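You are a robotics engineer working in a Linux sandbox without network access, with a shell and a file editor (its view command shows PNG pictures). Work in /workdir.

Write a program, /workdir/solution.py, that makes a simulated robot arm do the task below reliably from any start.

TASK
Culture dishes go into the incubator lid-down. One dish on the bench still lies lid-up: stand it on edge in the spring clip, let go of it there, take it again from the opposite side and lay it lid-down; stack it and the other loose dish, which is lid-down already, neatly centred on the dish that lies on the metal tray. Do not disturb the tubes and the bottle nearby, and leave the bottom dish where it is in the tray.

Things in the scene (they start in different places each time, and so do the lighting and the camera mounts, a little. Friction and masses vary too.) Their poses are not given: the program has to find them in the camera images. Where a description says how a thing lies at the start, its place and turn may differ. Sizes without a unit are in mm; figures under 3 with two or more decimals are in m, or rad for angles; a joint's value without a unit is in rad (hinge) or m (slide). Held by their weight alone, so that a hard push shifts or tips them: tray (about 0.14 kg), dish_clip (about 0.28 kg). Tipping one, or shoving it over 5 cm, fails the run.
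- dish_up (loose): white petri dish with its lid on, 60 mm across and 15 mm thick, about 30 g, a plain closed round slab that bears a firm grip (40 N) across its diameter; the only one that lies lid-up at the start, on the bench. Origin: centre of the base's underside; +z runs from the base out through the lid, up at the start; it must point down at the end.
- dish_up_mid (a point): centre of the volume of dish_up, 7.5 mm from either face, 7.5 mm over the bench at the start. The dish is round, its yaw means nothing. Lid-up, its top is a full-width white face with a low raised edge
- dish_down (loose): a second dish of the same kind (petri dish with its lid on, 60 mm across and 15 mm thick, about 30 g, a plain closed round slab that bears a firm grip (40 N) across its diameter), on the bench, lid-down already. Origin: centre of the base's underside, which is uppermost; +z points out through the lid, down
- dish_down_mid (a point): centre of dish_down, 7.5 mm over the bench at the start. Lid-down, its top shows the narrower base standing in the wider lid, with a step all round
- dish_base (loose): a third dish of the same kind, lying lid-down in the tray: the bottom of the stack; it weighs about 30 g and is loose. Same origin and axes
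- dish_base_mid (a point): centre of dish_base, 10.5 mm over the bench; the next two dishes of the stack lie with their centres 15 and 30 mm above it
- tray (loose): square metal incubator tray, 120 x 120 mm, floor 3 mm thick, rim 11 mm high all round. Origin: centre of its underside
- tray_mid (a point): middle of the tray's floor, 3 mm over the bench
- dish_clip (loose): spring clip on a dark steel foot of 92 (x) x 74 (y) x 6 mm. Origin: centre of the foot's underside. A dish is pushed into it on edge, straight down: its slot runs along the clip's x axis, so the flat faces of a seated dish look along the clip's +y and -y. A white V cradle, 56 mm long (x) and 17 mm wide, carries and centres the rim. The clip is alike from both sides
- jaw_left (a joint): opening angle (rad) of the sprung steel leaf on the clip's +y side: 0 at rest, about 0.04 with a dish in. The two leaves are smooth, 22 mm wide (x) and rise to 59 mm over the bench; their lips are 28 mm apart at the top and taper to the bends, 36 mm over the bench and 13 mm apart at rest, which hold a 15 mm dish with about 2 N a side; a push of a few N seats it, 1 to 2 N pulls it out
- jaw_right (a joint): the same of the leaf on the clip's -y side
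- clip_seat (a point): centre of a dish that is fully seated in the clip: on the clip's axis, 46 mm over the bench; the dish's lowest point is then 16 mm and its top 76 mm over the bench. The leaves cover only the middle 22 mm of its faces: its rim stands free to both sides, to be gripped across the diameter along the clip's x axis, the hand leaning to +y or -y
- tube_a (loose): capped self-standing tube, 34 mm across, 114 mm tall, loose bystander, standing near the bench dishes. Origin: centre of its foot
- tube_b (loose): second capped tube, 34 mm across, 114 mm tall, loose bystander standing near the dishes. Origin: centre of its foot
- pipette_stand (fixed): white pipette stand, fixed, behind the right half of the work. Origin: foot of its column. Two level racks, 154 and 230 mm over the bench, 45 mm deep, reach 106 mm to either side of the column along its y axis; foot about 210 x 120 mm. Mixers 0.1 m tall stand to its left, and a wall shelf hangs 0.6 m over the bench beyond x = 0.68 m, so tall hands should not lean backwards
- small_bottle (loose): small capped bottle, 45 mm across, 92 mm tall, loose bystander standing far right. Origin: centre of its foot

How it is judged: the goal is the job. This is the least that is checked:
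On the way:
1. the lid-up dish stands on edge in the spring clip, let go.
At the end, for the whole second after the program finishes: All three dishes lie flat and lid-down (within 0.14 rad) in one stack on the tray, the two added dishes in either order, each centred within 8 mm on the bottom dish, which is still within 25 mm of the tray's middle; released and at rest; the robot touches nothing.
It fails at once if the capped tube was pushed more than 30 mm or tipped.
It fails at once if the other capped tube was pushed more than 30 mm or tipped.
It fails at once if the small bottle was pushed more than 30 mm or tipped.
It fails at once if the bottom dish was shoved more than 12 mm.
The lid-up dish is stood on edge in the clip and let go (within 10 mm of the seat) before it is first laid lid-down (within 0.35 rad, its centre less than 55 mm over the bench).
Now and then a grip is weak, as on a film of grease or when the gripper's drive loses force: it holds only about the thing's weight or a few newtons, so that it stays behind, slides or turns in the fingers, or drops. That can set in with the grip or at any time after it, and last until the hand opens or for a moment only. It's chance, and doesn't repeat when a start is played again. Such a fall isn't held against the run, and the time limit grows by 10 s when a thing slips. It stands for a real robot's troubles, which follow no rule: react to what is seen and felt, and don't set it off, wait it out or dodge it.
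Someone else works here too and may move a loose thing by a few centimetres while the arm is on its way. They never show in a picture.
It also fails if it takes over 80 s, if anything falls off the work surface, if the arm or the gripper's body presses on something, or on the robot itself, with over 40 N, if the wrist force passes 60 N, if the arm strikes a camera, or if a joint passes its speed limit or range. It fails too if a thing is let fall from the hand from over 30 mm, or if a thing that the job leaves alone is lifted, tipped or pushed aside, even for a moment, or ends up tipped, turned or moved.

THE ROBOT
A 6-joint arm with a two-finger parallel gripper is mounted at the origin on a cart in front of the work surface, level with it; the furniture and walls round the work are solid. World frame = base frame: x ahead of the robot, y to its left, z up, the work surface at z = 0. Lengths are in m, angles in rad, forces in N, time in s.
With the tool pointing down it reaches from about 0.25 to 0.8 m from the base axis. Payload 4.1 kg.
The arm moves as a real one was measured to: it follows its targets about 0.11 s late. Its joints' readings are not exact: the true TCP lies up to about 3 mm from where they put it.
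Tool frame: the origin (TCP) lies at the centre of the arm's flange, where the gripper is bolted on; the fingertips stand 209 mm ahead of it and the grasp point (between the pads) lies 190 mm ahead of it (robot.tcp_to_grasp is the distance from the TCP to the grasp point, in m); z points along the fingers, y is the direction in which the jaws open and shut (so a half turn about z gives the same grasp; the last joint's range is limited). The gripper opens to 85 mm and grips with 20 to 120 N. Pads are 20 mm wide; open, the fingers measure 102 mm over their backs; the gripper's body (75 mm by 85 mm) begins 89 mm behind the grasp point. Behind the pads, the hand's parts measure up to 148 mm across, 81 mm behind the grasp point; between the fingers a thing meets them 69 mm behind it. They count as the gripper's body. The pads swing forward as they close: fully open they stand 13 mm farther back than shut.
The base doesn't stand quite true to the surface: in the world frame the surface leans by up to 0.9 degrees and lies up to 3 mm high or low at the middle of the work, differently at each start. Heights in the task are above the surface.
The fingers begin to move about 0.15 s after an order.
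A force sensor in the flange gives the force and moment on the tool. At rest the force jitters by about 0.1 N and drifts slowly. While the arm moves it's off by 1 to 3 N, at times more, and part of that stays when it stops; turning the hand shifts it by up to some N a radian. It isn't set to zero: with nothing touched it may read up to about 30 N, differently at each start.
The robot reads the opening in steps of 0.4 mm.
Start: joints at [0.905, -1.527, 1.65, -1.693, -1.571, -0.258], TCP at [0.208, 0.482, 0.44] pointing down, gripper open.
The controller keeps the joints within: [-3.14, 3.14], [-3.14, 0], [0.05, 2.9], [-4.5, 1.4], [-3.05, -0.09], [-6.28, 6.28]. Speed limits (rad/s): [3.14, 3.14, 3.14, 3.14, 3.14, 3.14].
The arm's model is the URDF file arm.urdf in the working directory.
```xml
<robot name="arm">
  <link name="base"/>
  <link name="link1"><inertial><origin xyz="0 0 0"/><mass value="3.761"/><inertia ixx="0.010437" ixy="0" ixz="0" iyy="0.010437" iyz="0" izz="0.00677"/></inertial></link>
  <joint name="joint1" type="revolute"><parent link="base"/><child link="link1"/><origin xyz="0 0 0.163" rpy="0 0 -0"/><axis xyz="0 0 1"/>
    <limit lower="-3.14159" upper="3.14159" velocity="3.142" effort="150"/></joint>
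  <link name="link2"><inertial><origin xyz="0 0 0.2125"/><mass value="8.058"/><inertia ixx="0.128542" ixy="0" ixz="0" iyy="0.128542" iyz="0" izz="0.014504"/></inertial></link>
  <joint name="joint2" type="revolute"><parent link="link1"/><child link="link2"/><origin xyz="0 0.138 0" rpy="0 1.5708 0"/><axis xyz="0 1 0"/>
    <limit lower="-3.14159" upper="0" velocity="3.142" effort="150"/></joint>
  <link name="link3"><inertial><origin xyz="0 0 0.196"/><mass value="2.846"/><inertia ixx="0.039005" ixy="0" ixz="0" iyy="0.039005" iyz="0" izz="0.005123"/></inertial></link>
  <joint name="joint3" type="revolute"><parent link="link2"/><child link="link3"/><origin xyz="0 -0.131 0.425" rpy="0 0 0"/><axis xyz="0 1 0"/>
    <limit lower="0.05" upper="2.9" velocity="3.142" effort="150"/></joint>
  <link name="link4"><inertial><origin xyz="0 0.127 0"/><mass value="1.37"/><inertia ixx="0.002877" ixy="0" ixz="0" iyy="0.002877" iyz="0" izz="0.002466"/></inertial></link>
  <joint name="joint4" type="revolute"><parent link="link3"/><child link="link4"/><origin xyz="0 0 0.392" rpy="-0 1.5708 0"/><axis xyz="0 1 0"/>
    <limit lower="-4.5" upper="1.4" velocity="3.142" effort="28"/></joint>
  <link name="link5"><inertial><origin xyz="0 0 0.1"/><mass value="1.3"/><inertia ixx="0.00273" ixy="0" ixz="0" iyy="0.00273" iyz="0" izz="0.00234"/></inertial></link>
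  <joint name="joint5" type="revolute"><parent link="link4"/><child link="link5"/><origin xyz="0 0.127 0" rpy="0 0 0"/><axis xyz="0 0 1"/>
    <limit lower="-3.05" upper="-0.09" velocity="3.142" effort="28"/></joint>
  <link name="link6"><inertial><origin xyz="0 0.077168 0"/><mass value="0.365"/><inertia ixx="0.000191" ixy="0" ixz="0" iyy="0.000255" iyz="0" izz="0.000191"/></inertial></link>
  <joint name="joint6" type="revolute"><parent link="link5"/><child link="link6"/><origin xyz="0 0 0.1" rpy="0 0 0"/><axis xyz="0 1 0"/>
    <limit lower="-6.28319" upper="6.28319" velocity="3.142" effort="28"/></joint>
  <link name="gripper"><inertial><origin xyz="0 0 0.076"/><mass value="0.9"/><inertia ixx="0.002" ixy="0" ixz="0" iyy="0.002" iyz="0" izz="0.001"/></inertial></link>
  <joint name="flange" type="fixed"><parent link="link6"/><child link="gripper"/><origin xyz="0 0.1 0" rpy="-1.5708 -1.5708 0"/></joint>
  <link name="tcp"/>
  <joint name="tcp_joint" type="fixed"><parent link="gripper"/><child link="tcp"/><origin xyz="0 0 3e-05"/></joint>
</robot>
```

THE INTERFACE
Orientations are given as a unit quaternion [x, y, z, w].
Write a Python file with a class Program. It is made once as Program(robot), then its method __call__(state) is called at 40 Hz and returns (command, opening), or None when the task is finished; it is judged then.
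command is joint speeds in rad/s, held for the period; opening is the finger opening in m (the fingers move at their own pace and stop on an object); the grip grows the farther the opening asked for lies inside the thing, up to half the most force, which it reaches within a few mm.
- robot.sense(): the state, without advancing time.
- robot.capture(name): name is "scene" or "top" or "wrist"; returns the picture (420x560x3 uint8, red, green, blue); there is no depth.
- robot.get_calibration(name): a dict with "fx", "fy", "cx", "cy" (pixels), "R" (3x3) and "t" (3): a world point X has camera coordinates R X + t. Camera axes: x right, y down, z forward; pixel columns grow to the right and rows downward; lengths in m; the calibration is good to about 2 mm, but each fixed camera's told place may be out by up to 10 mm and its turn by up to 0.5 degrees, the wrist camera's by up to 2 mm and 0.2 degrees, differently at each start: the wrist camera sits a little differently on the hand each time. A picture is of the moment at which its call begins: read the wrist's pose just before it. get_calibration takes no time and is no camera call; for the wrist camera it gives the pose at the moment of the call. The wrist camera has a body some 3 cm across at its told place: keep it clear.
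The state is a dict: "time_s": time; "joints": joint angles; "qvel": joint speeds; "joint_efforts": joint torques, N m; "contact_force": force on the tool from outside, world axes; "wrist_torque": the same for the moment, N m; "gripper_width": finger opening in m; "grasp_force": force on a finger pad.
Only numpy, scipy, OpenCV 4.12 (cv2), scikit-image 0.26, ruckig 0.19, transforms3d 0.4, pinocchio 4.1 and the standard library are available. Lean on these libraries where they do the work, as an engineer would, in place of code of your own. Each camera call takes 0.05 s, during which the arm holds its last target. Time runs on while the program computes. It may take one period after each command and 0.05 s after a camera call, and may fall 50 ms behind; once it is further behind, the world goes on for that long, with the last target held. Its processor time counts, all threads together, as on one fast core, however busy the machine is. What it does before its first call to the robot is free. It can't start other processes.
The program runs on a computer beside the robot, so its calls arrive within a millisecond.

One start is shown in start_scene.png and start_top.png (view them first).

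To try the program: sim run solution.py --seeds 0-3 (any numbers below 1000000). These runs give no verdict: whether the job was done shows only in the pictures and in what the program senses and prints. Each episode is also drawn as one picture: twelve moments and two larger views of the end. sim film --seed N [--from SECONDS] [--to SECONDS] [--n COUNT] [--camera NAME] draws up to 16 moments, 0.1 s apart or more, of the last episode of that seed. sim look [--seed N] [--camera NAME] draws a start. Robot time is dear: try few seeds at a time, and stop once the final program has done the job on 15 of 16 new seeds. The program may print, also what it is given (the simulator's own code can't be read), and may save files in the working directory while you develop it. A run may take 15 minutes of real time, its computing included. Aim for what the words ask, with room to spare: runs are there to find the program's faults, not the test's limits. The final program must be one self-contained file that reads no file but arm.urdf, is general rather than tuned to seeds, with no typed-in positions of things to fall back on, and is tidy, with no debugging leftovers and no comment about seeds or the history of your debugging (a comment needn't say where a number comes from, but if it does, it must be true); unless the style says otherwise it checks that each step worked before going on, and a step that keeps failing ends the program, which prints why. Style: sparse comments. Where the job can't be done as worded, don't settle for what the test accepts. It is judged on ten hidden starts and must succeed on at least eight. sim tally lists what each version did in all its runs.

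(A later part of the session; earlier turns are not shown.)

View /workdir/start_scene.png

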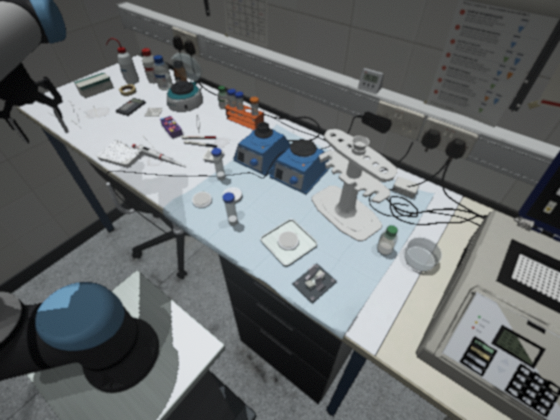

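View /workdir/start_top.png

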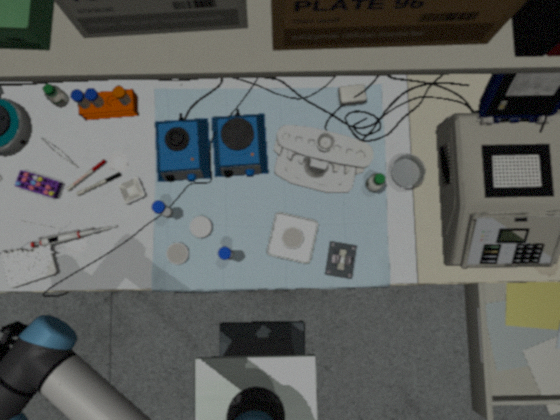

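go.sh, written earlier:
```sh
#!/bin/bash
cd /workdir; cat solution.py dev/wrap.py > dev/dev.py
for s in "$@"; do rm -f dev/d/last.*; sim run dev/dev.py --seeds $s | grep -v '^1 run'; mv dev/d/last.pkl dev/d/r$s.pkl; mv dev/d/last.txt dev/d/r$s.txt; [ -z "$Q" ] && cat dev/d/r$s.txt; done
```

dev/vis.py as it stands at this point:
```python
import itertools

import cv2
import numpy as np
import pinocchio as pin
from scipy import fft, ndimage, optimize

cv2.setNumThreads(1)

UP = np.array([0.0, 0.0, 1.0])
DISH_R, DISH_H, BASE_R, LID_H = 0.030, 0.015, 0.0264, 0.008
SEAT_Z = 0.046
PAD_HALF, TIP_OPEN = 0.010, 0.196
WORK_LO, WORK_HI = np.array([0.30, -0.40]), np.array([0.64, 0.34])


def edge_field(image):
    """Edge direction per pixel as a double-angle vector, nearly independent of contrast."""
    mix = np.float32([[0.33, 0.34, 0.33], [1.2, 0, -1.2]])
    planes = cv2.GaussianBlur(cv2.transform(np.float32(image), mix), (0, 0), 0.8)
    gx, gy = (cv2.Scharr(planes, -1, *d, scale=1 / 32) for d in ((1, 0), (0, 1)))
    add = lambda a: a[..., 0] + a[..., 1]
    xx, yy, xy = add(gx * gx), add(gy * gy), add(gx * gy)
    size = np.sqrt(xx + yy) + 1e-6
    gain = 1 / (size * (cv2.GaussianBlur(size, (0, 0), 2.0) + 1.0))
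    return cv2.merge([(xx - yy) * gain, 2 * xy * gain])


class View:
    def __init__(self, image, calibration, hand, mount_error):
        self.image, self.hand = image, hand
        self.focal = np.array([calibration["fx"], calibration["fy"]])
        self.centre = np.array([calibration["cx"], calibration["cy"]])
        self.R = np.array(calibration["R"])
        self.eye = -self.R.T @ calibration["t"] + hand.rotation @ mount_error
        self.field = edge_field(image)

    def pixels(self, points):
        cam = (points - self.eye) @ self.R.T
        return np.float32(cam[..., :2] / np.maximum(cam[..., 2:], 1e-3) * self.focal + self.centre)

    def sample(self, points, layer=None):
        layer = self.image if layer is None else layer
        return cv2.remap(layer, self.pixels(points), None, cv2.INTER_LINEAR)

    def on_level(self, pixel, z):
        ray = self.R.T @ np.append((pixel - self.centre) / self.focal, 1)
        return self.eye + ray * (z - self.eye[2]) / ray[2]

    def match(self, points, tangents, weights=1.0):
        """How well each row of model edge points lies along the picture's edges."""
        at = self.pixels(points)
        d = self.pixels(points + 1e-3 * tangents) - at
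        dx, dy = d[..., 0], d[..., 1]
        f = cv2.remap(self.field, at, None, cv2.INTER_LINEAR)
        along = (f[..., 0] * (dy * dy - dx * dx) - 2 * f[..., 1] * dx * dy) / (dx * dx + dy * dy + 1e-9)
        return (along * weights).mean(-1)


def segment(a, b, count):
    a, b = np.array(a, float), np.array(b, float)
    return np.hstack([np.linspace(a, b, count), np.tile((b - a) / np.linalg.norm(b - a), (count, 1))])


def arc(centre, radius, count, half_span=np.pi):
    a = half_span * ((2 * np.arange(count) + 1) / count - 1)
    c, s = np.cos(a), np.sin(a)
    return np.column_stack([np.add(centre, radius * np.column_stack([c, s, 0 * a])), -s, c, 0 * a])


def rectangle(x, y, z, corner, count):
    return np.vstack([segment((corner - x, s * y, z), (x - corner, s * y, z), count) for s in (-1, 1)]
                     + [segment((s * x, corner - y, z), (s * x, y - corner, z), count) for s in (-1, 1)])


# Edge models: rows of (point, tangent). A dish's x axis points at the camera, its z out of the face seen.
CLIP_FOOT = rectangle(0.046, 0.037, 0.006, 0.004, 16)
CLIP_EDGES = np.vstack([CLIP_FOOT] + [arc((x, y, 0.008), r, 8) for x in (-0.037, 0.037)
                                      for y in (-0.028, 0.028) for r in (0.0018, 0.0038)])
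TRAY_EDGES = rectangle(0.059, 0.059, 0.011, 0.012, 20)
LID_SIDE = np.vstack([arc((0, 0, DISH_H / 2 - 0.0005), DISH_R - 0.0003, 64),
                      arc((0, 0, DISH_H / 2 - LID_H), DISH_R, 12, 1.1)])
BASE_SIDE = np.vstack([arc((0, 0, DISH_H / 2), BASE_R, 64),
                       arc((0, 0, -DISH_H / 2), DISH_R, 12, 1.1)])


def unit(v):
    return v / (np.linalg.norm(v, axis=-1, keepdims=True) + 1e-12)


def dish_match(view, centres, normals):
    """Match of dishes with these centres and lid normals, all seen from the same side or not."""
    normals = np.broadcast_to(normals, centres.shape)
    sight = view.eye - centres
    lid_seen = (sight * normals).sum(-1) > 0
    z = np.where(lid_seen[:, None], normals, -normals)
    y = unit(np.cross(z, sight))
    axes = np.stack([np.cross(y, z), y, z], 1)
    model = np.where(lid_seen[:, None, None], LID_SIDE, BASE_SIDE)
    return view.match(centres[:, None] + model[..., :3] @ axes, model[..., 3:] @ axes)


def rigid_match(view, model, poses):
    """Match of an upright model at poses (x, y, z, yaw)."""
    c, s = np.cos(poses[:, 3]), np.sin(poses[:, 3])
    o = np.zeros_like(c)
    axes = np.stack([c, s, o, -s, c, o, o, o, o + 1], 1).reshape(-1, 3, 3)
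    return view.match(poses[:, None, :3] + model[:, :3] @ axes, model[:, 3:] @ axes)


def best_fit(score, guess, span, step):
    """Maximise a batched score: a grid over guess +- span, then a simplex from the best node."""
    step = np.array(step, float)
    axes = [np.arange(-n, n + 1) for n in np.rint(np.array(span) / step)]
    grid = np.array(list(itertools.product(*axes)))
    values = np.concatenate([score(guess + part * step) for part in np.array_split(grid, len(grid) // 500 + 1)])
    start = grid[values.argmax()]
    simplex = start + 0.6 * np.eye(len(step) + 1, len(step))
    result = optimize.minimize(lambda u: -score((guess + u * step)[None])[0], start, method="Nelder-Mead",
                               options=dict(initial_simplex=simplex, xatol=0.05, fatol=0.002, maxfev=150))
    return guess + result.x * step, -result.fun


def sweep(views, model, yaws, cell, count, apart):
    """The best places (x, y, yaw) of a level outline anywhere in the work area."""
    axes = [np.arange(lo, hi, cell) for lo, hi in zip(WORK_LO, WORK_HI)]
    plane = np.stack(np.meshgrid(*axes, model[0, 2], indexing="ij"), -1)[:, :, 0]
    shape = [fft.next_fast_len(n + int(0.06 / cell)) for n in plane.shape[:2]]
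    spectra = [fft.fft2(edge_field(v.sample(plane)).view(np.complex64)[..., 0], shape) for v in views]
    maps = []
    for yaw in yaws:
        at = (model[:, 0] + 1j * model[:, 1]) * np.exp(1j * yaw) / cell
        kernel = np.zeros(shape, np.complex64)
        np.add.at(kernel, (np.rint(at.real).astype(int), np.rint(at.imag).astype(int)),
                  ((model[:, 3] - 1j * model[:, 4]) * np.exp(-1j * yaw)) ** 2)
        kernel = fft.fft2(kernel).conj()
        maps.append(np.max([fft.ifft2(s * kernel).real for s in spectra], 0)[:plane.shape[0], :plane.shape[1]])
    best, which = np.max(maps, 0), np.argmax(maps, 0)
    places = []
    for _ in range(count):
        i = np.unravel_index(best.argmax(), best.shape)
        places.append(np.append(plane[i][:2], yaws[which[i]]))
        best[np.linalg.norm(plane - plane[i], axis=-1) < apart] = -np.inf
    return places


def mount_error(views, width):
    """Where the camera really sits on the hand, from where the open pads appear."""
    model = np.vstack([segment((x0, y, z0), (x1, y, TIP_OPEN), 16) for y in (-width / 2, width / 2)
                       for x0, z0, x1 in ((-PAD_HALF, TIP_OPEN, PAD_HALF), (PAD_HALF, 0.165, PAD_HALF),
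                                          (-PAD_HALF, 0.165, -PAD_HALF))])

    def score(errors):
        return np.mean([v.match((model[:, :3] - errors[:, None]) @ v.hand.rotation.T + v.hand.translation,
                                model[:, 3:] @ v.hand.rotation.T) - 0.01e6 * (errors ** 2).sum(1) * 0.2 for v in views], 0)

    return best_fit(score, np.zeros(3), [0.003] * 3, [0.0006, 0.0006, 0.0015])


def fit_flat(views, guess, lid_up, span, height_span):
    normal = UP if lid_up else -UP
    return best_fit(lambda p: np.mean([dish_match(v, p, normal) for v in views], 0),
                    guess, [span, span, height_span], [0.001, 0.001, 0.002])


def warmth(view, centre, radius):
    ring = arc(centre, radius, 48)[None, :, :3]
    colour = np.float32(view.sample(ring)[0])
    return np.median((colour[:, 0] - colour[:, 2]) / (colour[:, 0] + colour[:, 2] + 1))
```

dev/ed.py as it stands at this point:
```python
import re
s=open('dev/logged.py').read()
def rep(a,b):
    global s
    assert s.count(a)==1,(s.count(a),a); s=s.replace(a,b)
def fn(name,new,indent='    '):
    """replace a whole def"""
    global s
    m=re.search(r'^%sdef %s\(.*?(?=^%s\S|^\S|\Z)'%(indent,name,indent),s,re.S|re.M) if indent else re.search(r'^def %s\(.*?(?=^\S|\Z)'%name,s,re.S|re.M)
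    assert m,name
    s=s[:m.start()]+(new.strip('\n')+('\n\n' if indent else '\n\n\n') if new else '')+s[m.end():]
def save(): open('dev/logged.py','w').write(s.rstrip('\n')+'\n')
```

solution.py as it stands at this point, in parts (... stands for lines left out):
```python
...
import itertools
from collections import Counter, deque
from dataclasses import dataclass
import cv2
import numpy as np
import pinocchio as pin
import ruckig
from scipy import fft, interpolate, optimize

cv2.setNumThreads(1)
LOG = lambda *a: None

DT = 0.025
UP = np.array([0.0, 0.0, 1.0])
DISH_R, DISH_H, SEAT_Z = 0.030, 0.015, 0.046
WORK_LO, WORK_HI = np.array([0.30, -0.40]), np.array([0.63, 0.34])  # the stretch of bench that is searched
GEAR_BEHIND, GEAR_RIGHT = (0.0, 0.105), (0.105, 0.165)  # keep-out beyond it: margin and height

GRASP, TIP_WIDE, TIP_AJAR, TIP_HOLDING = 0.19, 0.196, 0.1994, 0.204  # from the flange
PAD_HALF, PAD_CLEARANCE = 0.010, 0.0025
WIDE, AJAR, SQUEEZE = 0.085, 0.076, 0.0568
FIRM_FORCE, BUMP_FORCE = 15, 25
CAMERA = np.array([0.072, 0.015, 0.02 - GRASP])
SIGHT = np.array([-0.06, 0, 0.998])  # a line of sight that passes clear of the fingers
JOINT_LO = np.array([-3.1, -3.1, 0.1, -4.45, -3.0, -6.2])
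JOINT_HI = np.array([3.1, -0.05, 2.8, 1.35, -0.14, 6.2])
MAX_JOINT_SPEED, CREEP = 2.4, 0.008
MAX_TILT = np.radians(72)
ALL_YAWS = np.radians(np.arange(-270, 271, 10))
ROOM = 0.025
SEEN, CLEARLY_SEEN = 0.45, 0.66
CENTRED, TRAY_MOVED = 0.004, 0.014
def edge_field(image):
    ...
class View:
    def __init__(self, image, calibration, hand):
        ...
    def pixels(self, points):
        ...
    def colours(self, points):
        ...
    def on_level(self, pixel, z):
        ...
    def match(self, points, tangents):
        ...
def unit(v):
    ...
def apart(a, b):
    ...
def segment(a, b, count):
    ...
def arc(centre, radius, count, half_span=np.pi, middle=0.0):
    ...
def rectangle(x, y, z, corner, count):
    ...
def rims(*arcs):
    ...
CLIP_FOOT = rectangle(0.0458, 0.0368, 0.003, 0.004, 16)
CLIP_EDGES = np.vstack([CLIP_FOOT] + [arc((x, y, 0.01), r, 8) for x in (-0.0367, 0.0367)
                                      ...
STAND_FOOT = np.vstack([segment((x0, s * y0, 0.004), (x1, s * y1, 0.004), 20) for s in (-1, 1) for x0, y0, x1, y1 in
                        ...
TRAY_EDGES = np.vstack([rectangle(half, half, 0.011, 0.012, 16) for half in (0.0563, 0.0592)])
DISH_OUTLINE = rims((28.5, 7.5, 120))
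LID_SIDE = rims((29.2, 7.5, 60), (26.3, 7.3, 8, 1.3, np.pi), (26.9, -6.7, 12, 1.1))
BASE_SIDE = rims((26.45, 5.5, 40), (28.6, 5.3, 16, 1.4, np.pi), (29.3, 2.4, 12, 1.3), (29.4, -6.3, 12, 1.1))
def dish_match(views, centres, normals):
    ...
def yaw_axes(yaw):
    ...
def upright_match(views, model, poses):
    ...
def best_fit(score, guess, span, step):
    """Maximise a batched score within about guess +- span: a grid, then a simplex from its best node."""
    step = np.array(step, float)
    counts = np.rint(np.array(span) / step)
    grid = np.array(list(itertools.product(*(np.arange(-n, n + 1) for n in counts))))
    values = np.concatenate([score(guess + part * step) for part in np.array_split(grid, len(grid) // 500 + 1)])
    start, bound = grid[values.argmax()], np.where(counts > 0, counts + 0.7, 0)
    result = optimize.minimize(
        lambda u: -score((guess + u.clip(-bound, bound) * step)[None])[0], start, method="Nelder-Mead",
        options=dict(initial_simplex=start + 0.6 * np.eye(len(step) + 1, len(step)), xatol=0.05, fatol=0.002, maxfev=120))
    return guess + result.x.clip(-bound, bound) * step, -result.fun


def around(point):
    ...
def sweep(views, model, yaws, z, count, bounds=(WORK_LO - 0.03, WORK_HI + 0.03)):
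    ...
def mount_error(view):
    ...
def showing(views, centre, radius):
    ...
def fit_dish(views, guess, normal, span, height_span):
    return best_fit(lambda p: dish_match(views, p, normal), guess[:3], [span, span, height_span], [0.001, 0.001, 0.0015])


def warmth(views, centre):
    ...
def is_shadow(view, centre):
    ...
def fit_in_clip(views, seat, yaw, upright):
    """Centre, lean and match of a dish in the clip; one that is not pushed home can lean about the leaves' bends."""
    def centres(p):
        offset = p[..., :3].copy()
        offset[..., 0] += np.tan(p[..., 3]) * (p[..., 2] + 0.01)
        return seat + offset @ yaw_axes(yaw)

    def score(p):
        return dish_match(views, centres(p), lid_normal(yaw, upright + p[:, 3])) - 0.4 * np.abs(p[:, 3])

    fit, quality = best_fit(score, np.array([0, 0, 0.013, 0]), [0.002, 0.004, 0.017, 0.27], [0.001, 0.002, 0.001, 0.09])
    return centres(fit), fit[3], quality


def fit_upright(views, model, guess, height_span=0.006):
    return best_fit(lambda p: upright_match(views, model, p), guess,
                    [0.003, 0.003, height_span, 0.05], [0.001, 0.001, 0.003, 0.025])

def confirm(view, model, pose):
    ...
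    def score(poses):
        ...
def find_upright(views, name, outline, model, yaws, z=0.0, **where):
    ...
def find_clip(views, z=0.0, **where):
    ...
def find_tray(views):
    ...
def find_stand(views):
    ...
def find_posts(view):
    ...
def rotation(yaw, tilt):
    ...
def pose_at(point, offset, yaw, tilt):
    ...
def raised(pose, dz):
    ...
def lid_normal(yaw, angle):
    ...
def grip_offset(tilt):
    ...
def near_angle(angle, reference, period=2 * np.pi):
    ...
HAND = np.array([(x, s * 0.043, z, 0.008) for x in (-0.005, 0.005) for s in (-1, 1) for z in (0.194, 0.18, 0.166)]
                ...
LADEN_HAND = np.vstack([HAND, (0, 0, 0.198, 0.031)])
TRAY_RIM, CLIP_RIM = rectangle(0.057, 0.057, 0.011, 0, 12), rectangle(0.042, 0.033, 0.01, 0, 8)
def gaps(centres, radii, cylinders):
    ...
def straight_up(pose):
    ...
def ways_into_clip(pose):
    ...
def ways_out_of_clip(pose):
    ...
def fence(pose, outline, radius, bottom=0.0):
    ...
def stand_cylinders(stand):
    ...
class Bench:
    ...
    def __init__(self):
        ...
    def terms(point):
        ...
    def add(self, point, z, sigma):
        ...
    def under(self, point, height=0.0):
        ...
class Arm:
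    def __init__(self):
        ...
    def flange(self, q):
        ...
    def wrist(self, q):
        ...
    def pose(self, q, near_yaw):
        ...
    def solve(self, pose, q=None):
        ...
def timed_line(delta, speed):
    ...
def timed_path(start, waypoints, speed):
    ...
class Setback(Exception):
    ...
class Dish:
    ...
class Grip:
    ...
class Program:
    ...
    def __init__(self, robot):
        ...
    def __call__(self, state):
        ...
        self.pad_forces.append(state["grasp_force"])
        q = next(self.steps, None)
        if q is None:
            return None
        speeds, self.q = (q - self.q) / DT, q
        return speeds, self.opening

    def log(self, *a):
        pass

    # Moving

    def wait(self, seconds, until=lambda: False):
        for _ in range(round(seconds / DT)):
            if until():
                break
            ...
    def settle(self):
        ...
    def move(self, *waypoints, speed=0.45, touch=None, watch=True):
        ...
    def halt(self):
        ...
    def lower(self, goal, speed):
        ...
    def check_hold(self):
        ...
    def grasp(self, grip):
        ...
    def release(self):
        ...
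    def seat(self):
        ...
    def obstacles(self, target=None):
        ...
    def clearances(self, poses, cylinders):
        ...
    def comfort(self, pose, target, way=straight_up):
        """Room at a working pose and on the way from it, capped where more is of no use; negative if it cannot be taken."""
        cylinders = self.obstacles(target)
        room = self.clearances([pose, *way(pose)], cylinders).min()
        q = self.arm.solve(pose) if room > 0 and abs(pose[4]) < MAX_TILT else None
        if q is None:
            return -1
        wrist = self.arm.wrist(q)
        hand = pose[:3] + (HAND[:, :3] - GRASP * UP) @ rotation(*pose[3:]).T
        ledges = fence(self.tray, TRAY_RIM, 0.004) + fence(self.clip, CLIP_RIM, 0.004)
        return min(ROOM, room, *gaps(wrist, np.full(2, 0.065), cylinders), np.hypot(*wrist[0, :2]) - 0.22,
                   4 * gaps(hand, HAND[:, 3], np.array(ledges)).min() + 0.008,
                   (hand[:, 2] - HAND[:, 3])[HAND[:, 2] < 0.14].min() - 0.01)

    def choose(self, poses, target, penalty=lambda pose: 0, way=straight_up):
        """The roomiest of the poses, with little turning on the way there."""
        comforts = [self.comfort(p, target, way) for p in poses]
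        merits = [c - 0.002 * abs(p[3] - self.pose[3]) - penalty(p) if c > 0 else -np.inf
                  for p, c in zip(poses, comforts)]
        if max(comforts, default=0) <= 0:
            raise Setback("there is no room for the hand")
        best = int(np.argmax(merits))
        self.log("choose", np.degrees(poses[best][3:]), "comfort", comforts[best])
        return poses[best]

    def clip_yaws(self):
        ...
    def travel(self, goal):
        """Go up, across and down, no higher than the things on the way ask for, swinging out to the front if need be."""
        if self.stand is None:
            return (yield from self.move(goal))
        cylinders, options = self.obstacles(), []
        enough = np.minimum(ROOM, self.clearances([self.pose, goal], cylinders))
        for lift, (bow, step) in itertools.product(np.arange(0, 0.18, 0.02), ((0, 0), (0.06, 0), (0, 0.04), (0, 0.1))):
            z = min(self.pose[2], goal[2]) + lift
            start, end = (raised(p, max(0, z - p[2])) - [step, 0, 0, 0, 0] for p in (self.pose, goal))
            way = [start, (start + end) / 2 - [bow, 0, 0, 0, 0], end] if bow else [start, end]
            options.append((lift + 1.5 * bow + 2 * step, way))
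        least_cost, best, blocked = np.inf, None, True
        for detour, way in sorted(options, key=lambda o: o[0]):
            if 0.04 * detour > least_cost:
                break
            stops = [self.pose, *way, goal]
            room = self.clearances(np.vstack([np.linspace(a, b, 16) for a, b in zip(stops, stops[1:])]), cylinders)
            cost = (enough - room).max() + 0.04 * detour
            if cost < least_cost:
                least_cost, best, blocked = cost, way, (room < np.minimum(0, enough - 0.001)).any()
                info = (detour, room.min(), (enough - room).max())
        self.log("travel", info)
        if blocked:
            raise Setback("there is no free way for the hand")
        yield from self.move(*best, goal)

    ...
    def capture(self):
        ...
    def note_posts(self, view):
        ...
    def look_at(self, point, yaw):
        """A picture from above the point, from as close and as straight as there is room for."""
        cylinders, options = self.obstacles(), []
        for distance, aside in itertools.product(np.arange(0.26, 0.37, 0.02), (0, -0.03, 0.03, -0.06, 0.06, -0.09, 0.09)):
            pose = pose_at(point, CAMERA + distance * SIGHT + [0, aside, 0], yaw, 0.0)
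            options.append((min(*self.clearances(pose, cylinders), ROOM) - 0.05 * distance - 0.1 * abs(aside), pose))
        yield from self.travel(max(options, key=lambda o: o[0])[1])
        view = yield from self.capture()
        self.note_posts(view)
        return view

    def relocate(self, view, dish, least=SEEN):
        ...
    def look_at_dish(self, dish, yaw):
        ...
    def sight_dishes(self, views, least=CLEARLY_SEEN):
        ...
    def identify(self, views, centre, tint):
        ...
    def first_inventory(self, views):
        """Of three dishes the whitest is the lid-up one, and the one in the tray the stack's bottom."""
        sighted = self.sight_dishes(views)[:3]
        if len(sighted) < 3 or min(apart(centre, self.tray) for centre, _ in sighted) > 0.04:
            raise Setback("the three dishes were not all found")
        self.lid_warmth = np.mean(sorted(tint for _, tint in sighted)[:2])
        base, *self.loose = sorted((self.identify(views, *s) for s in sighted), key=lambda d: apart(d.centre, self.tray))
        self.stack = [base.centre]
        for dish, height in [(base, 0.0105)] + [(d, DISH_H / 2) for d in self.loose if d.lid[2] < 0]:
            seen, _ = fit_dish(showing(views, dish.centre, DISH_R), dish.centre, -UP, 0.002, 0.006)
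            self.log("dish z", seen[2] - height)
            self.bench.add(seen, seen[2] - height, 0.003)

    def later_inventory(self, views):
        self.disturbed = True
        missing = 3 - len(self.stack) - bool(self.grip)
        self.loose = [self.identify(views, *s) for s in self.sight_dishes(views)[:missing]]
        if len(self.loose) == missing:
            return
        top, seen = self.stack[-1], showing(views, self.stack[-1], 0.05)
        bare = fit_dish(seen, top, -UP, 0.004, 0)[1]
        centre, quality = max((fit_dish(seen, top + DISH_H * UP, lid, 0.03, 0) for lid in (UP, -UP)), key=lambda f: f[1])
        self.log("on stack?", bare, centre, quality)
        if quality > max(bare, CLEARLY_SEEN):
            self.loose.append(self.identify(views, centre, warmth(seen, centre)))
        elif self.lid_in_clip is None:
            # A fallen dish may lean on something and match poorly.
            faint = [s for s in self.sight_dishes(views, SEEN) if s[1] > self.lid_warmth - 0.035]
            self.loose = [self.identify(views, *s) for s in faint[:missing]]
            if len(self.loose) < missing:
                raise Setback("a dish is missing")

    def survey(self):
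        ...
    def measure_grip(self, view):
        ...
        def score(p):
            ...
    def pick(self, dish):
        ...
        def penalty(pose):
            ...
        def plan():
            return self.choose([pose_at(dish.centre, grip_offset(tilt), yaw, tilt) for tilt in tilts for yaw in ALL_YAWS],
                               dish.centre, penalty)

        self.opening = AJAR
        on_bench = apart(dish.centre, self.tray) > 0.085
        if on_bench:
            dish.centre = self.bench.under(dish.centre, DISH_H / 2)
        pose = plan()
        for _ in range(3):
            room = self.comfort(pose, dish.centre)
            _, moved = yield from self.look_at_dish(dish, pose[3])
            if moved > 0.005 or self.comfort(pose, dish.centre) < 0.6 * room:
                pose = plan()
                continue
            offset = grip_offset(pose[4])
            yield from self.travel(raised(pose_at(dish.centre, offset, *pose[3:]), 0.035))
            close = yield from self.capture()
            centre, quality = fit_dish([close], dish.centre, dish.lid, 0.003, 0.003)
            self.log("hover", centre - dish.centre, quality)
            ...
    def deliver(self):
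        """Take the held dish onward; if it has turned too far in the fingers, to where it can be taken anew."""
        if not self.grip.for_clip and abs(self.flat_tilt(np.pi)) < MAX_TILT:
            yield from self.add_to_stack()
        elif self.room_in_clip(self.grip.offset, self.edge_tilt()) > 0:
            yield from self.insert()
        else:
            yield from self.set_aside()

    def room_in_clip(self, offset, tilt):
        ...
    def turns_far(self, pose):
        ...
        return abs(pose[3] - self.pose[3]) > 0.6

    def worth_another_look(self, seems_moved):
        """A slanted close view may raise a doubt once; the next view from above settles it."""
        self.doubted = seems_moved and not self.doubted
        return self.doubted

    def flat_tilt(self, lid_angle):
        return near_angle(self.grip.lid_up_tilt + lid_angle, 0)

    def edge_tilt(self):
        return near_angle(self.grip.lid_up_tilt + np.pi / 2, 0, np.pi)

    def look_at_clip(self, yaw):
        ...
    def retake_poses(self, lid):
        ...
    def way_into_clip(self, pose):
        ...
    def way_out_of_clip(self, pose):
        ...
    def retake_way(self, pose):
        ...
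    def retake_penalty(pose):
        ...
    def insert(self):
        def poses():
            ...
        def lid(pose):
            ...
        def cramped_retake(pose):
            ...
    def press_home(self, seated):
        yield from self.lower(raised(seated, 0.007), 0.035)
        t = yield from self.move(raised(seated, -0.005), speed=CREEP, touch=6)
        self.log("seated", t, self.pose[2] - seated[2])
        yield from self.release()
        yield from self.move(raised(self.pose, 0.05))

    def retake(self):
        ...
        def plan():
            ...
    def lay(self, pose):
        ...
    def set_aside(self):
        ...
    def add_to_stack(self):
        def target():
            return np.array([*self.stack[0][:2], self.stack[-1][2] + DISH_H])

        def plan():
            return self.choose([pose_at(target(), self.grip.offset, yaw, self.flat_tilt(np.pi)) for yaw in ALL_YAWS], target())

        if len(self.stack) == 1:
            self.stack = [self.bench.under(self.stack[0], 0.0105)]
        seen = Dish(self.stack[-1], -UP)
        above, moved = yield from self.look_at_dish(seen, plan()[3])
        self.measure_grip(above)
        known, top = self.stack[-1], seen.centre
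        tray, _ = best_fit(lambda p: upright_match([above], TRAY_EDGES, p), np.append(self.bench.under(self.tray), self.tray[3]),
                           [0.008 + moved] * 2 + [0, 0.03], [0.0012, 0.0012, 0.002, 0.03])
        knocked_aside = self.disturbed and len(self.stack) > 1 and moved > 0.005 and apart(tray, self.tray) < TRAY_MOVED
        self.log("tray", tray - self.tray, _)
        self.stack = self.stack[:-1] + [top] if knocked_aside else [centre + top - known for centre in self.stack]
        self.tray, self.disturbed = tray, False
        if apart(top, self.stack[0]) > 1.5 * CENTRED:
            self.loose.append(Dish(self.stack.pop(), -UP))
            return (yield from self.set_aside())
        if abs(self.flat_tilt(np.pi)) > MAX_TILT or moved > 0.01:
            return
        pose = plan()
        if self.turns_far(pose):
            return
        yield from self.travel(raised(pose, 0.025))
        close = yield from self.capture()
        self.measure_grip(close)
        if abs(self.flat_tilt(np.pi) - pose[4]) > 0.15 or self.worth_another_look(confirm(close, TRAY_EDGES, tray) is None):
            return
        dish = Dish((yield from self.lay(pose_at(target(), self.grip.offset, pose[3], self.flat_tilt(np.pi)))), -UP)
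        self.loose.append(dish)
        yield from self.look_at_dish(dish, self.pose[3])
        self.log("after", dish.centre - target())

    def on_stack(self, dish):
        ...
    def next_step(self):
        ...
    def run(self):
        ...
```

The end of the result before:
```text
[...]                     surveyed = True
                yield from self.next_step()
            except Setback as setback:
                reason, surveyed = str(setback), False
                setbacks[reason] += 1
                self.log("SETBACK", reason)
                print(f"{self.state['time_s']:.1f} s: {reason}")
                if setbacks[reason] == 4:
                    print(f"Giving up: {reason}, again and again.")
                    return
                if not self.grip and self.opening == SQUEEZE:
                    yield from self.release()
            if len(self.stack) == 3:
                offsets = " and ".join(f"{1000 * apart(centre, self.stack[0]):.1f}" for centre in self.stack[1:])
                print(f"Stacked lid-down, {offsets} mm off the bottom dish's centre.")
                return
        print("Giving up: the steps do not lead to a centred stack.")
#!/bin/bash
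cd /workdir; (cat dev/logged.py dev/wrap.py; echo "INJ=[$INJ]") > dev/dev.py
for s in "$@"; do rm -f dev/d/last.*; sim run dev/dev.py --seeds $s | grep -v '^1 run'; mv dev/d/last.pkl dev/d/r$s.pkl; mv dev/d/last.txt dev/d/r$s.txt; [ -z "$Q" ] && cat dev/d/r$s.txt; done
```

```bash
cd /workdir && cat dev/ed.py && cat > dev/e12.py <<'EOF'
exec(open('dev/ed.py').read())
rep("""    def flat_tilt(self, lid_angle):
        return near_angle(self.grip.lid_up_tilt + lid_angle, 0)""","""    def flat_tilt(self):
        return near_angle(self.grip.lid_up_tilt + np.pi, 0)""")
s = s.replace("self.flat_tilt(np.pi)","self.flat_tilt()")
rep("""    result = optimize.minimize(
        lambda u: -score((guess + u.clip(-bound, bound) * step)[None])[0], start, method="Nelder-Mead",
        options=dict(initial_simplex=start + 0.6 * np.eye(len(step) + 1, len(step)), xatol=0.05, fatol=0.002, maxfev=120))
""","""    simplex = start + 0.6 * np.eye(len(step) + 1, len(step))
    result = optimize.minimize(
        lambda u: -score((guess + u.clip(-bound, bound) * step)[None])[0], start, method="Nelder-Mead",
        options=dict(initial_simplex=simplex, xatol=0.05, fatol=0.002, maxfev=120))
""")
rep("""    return best_fit(lambda p: dish_match(views, p, normal), guess[:3], [span, span, height_span], [0.001, 0.001, 0.0015])
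""","""    return best_fit(lambda p: dish_match(views, p, normal), guess[:3],
                    [span, span, height_span], [0.001, 0.001, 0.0015])
""")
rep("""    fit, quality = best_fit(score, np.array([0, 0, 0.013, 0]), [0.002, 0.004, 0.017, 0.27], [0.001, 0.002, 0.001, 0.09])
""","""    fit, quality = best_fit(score, np.array([0, 0, 0.013, 0]),
                            [0.002, 0.004, 0.017, 0.27], [0.001, 0.002, 0.001, 0.09])
""")
rep('''"""Room at a working pose and on the way from it, capped where more is of no use; negative if it cannot be taken."""''','''"""Room at a working pose and on the way from it, up to ROOM; negative if it cannot be taken."""''')
rep('''"""Go up, across and down, no higher than the things on the way ask for, swinging out to the front if need be."""''','''"""Go up, across and down, no higher than needed, swinging out to the front if need be."""''')
rep("""        for distance, aside in itertools.product(np.arange(0.26, 0.37, 0.02), (0, -0.03, 0.03, -0.06, 0.06, -0.09, 0.09)):
""","""        asides = 0, -0.03, 0.03, -0.06, 0.06, -0.09, 0.09
        for distance, aside in itertools.product(np.arange(0.26, 0.37, 0.02), asides):
""")
rep("""        base, *self.loose = sorted((self.identify(views, *s) for s in sighted), key=lambda d: apart(d.centre, self.tray))
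""","""        dishes = [self.identify(views, *s) for s in sighted]
        base, *self.loose = sorted(dishes, key=lambda d: apart(d.centre, self.tray))
""")
rep("""        centre, quality = max((fit_dish(seen, top + DISH_H * UP, lid, 0.03, 0) for lid in (UP, -UP)), key=lambda f: f[1])
""","""        fits = [fit_dish(seen, top + DISH_H * UP, lid, 0.03, 0) for lid in (UP, -UP)]
        centre, quality = max(fits, key=lambda f: f[1])
""")
rep("""            return self.choose([pose_at(dish.centre, grip_offset(tilt), yaw, tilt) for tilt in tilts for yaw in ALL_YAWS],
                               dish.centre, penalty)
""","""            poses = [pose_at(dish.centre, grip_offset(tilt), yaw, tilt) for tilt in tilts for yaw in ALL_YAWS]
            return self.choose(poses, dish.centre, penalty)
""")
rep("""            return self.choose([pose_at(target(), self.grip.offset, yaw, self.flat_tilt()) for yaw in ALL_YAWS], target())
""","""            poses = [pose_at(target(), self.grip.offset, yaw, self.flat_tilt()) for yaw in ALL_YAWS]
            return self.choose(poses, target())
""")
rep("""        tray, _ = best_fit(lambda p: upright_match([above], TRAY_EDGES, p), np.append(self.bench.under(self.tray), self.tray[3]),
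""","""        tray = np.append(self.bench.under(self.tray), self.tray[3])
        tray, _ = best_fit(lambda p: upright_match([above], TRAY_EDGES, p), tray,
""")
rep("""        knocked_aside = self.disturbed and len(self.stack) > 1 and moved > 0.005 and apart(tray, self.tray) < TRAY_MOVED
""","""        tray_stayed = apart(tray, self.tray) < TRAY_MOVED
        knocked_aside = self.disturbed and len(self.stack) > 1 and moved > 0.005 and tray_stayed
""")
rep("""        if abs(self.flat_tilt() - pose[4]) > 0.15 or self.worth_another_look(confirm(close, TRAY_EDGES, tray) is None):
            return
""","""        turned = abs(self.flat_tilt() - pose[4]) > 0.15
        if turned or self.worth_another_look(confirm(close, TRAY_EDGES, tray) is None):
            return
""")
save()
EOF
python dev/e12.py
cat > dev/strip.py <<'EOF'
import re
s=open('dev/logged.py').read()
s=s.replace("LOG = lambda *a: None\n","").replace("    def log(self, *a):\n        pass\n\n","")
s=re.sub(r"(?m)^\s*(self\.log|LOG)\(.*\)\n", lambda m: "\n"*0 if not m.group(0).startswith("\n") else "\n", s)
for a,b in [("                info = (detour, room.min(), (enough - room).max())\n",""),
 ("t = yield from self.move(raised(seated","yield from self.move(raised(seated"),
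 ("centre, quality = fit_dish([close], dish.centre, dish.lid, 0.003, 0.003)\n            if quality > SEEN:","if fit_dish([close], dish.centre, dish.lid, 0.003, 0.003)[1] > SEEN:"),
 ("        best = int(np.argmax(merits))\n        return poses[best]","        return poses[np.argmax(merits)]")]:
    assert s.count(a)==1,a
    s=s.replace(a,b)
open('solution.py','w').write(s)
EOF
python dev/strip.py; diff dev/logged.py solution.py; awk 'length>120{print FILENAME":"FNR": "length}' solution.py; python -m pyflakes solution.py 2>&1 | head
python - <<'EOF'
import ast,re
s=open('/workdir/solution.py').read()
t=ast.parse(s)
names=set()
for n in ast.walk(t):
    if isinstance(n,(ast.FunctionDef,ast.ClassDef)): names.add(n.name)
    if isinstance(n,ast.Name) and isinstance(n.ctx,ast.Store): names.add(n.id)
    if isinstance(n,ast.Attribute) and isinstance(n.ctx,ast.Store): names.add(n.attr)
    if isinstance(n,ast.alias): names.add(n.asname or n.name)
print([n for n in names if len(re.findall(r'\b'+n+r'\b',s))<2])
EOF
```

```bash
cd /workdir && INJ="(2,1.0,0.15,0.0605)" Q=1 dev/go.sh 33; grep -n -E "SETBACK|INJ|tray|after" dev/d/r33.txt | cut -c1-200
```

```text
import re
s=open('dev/logged.py').read()
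def rep(a,b):
    global s
    assert s.count(a)==1,(s.count(a),a); s=s.replace(a,b)
def fn(name,new,indent='    '):
    """replace a whole def"""
    global s
    m=re.search(r'^%sdef %s\(.*?(?=^%s\S|^\S|\Z)'%(indent,name,indent),s,re.S|re.M) if indent else re.search(r'^def %s\(.*?(?=^\S|\Z)'%name,s,re.S|re.M)
    assert m,name
    s=s[:m.start()]+(new.strip('\n')+('\n\n' if indent else '\n\n\n') if new else '')+s[m.end():]
def save(): open('dev/logged.py','w').write(s.rstrip('\n')+'\n')
13d12
< LOG = lambda *a: None
246d244
<     LOG("confirm", here - pose, quality, there - pose, rival)
255d252
<     LOG(name, pose, [q for _, q in fits])
496,498d492
<     def log(self, *a):
<         pass
< 
564d557
<             self.log("grasp", self.state["gripper_width"], self.state["grasp_force"])
617,619c610
<         best = int(np.argmax(merits))
<         self.log("choose", np.degrees(poses[best][3:]), "comfort", comforts[best])
<         return poses[best]
---
>         return poses[np.argmax(merits)]
644,645d634
<                 info = (detour, room.min(), (enough - room).max())
<         self.log("travel", info)
687d675
<         self.log("relocate", dish.centre, fits[0], fits[1][1], warmth([view], fits[0][0]))
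713d700
<         self.log("sighted", fits)
735d721
<             self.log("dish z", seen[2] - height)
748d733
<         self.log("on stack?", bare, centre, quality)
780d764
<         self.log("survey", self.stack, self.loose, self.lid_warmth, [p[:2] for p, _ in self.posts])
795d778
<         self.log("in hand", fit[0], quality, slid_fit, slid_quality)
833,835c816
<             centre, quality = fit_dish([close], dish.centre, dish.lid, 0.003, 0.003)
<             self.log("hover", centre - dish.centre, quality)
<             if quality > SEEN:
---
>             if fit_dish([close], dish.centre, dish.lid, 0.003, 0.003)[1] > SEEN:
847d827
<             self.log("touch", self.pose[2] + rise - pose[2], dish.centre)
951,952c931
<         t = yield from self.move(raised(seated, -0.005), speed=CREEP, touch=6)
<         self.log("seated", t, self.pose[2] - seated[2])
---
>         yield from self.move(raised(seated, -0.005), speed=CREEP, touch=6)
971d949
<         self.log("in clip", centre - self.seat(), lean, quality)
992d969
<         self.log("placed", landed, self.pose[2] - pose[2])
1027d1003
<         self.log("tray", tray - self.tray, _)
1047d1022
<         self.log("after", dish.centre - target())
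1079d1053
<                 self.log("SETBACK", reason)
solution.py:576: 121
['Program', 'max_velocity', 'max_jerk', '__call__', 'current_position', 'target_position', 'max_acceleration']
```

```text
seed 33: ran (59.4 s, 3.1 s of it while the program computed)
  peaks (forces smoothed over 0.04 s; joint_speed as a share of its limit): {'wrist_N': 10.75, 'joint_speed': 0.73}; upsets: ['dish_up was moved 18 mm at 6.4 s']
  printed:
    28.0 s: the dish slipped out of the hand
    Stacked lid-down, 0.7 and 1.1 mm off the bottom dish's centre.
seed 33 drawn, picture: /workdir/pics/film_53_33.png
2:4.6 [v3] tray [ 0.5094 -0.0764 -0.0016 -0.0862] [(0.9765291213989258), (0.3588745892047882)]
22:14.6 [v7] tray [ 0.0046 -0.0042 -0.0002  0.0048] 0.8230
31:19.1 [v9] after [-0.0003 -0.0006  0.0004]
42:28.0 [v12] SETBACK the dish slipped out of the hand
48:32.6 [v16] tray [ 0.509  -0.0843  0.0003 -0.0857] [(0.9810341000556946), (0.4808584153652191)]
79:52.8 [v24] tray [ 0.0025  0.0037 -0.0025  0.0039] 0.9950
87:58.0 [v26] after [0.0004 0.001  0.0002]
```

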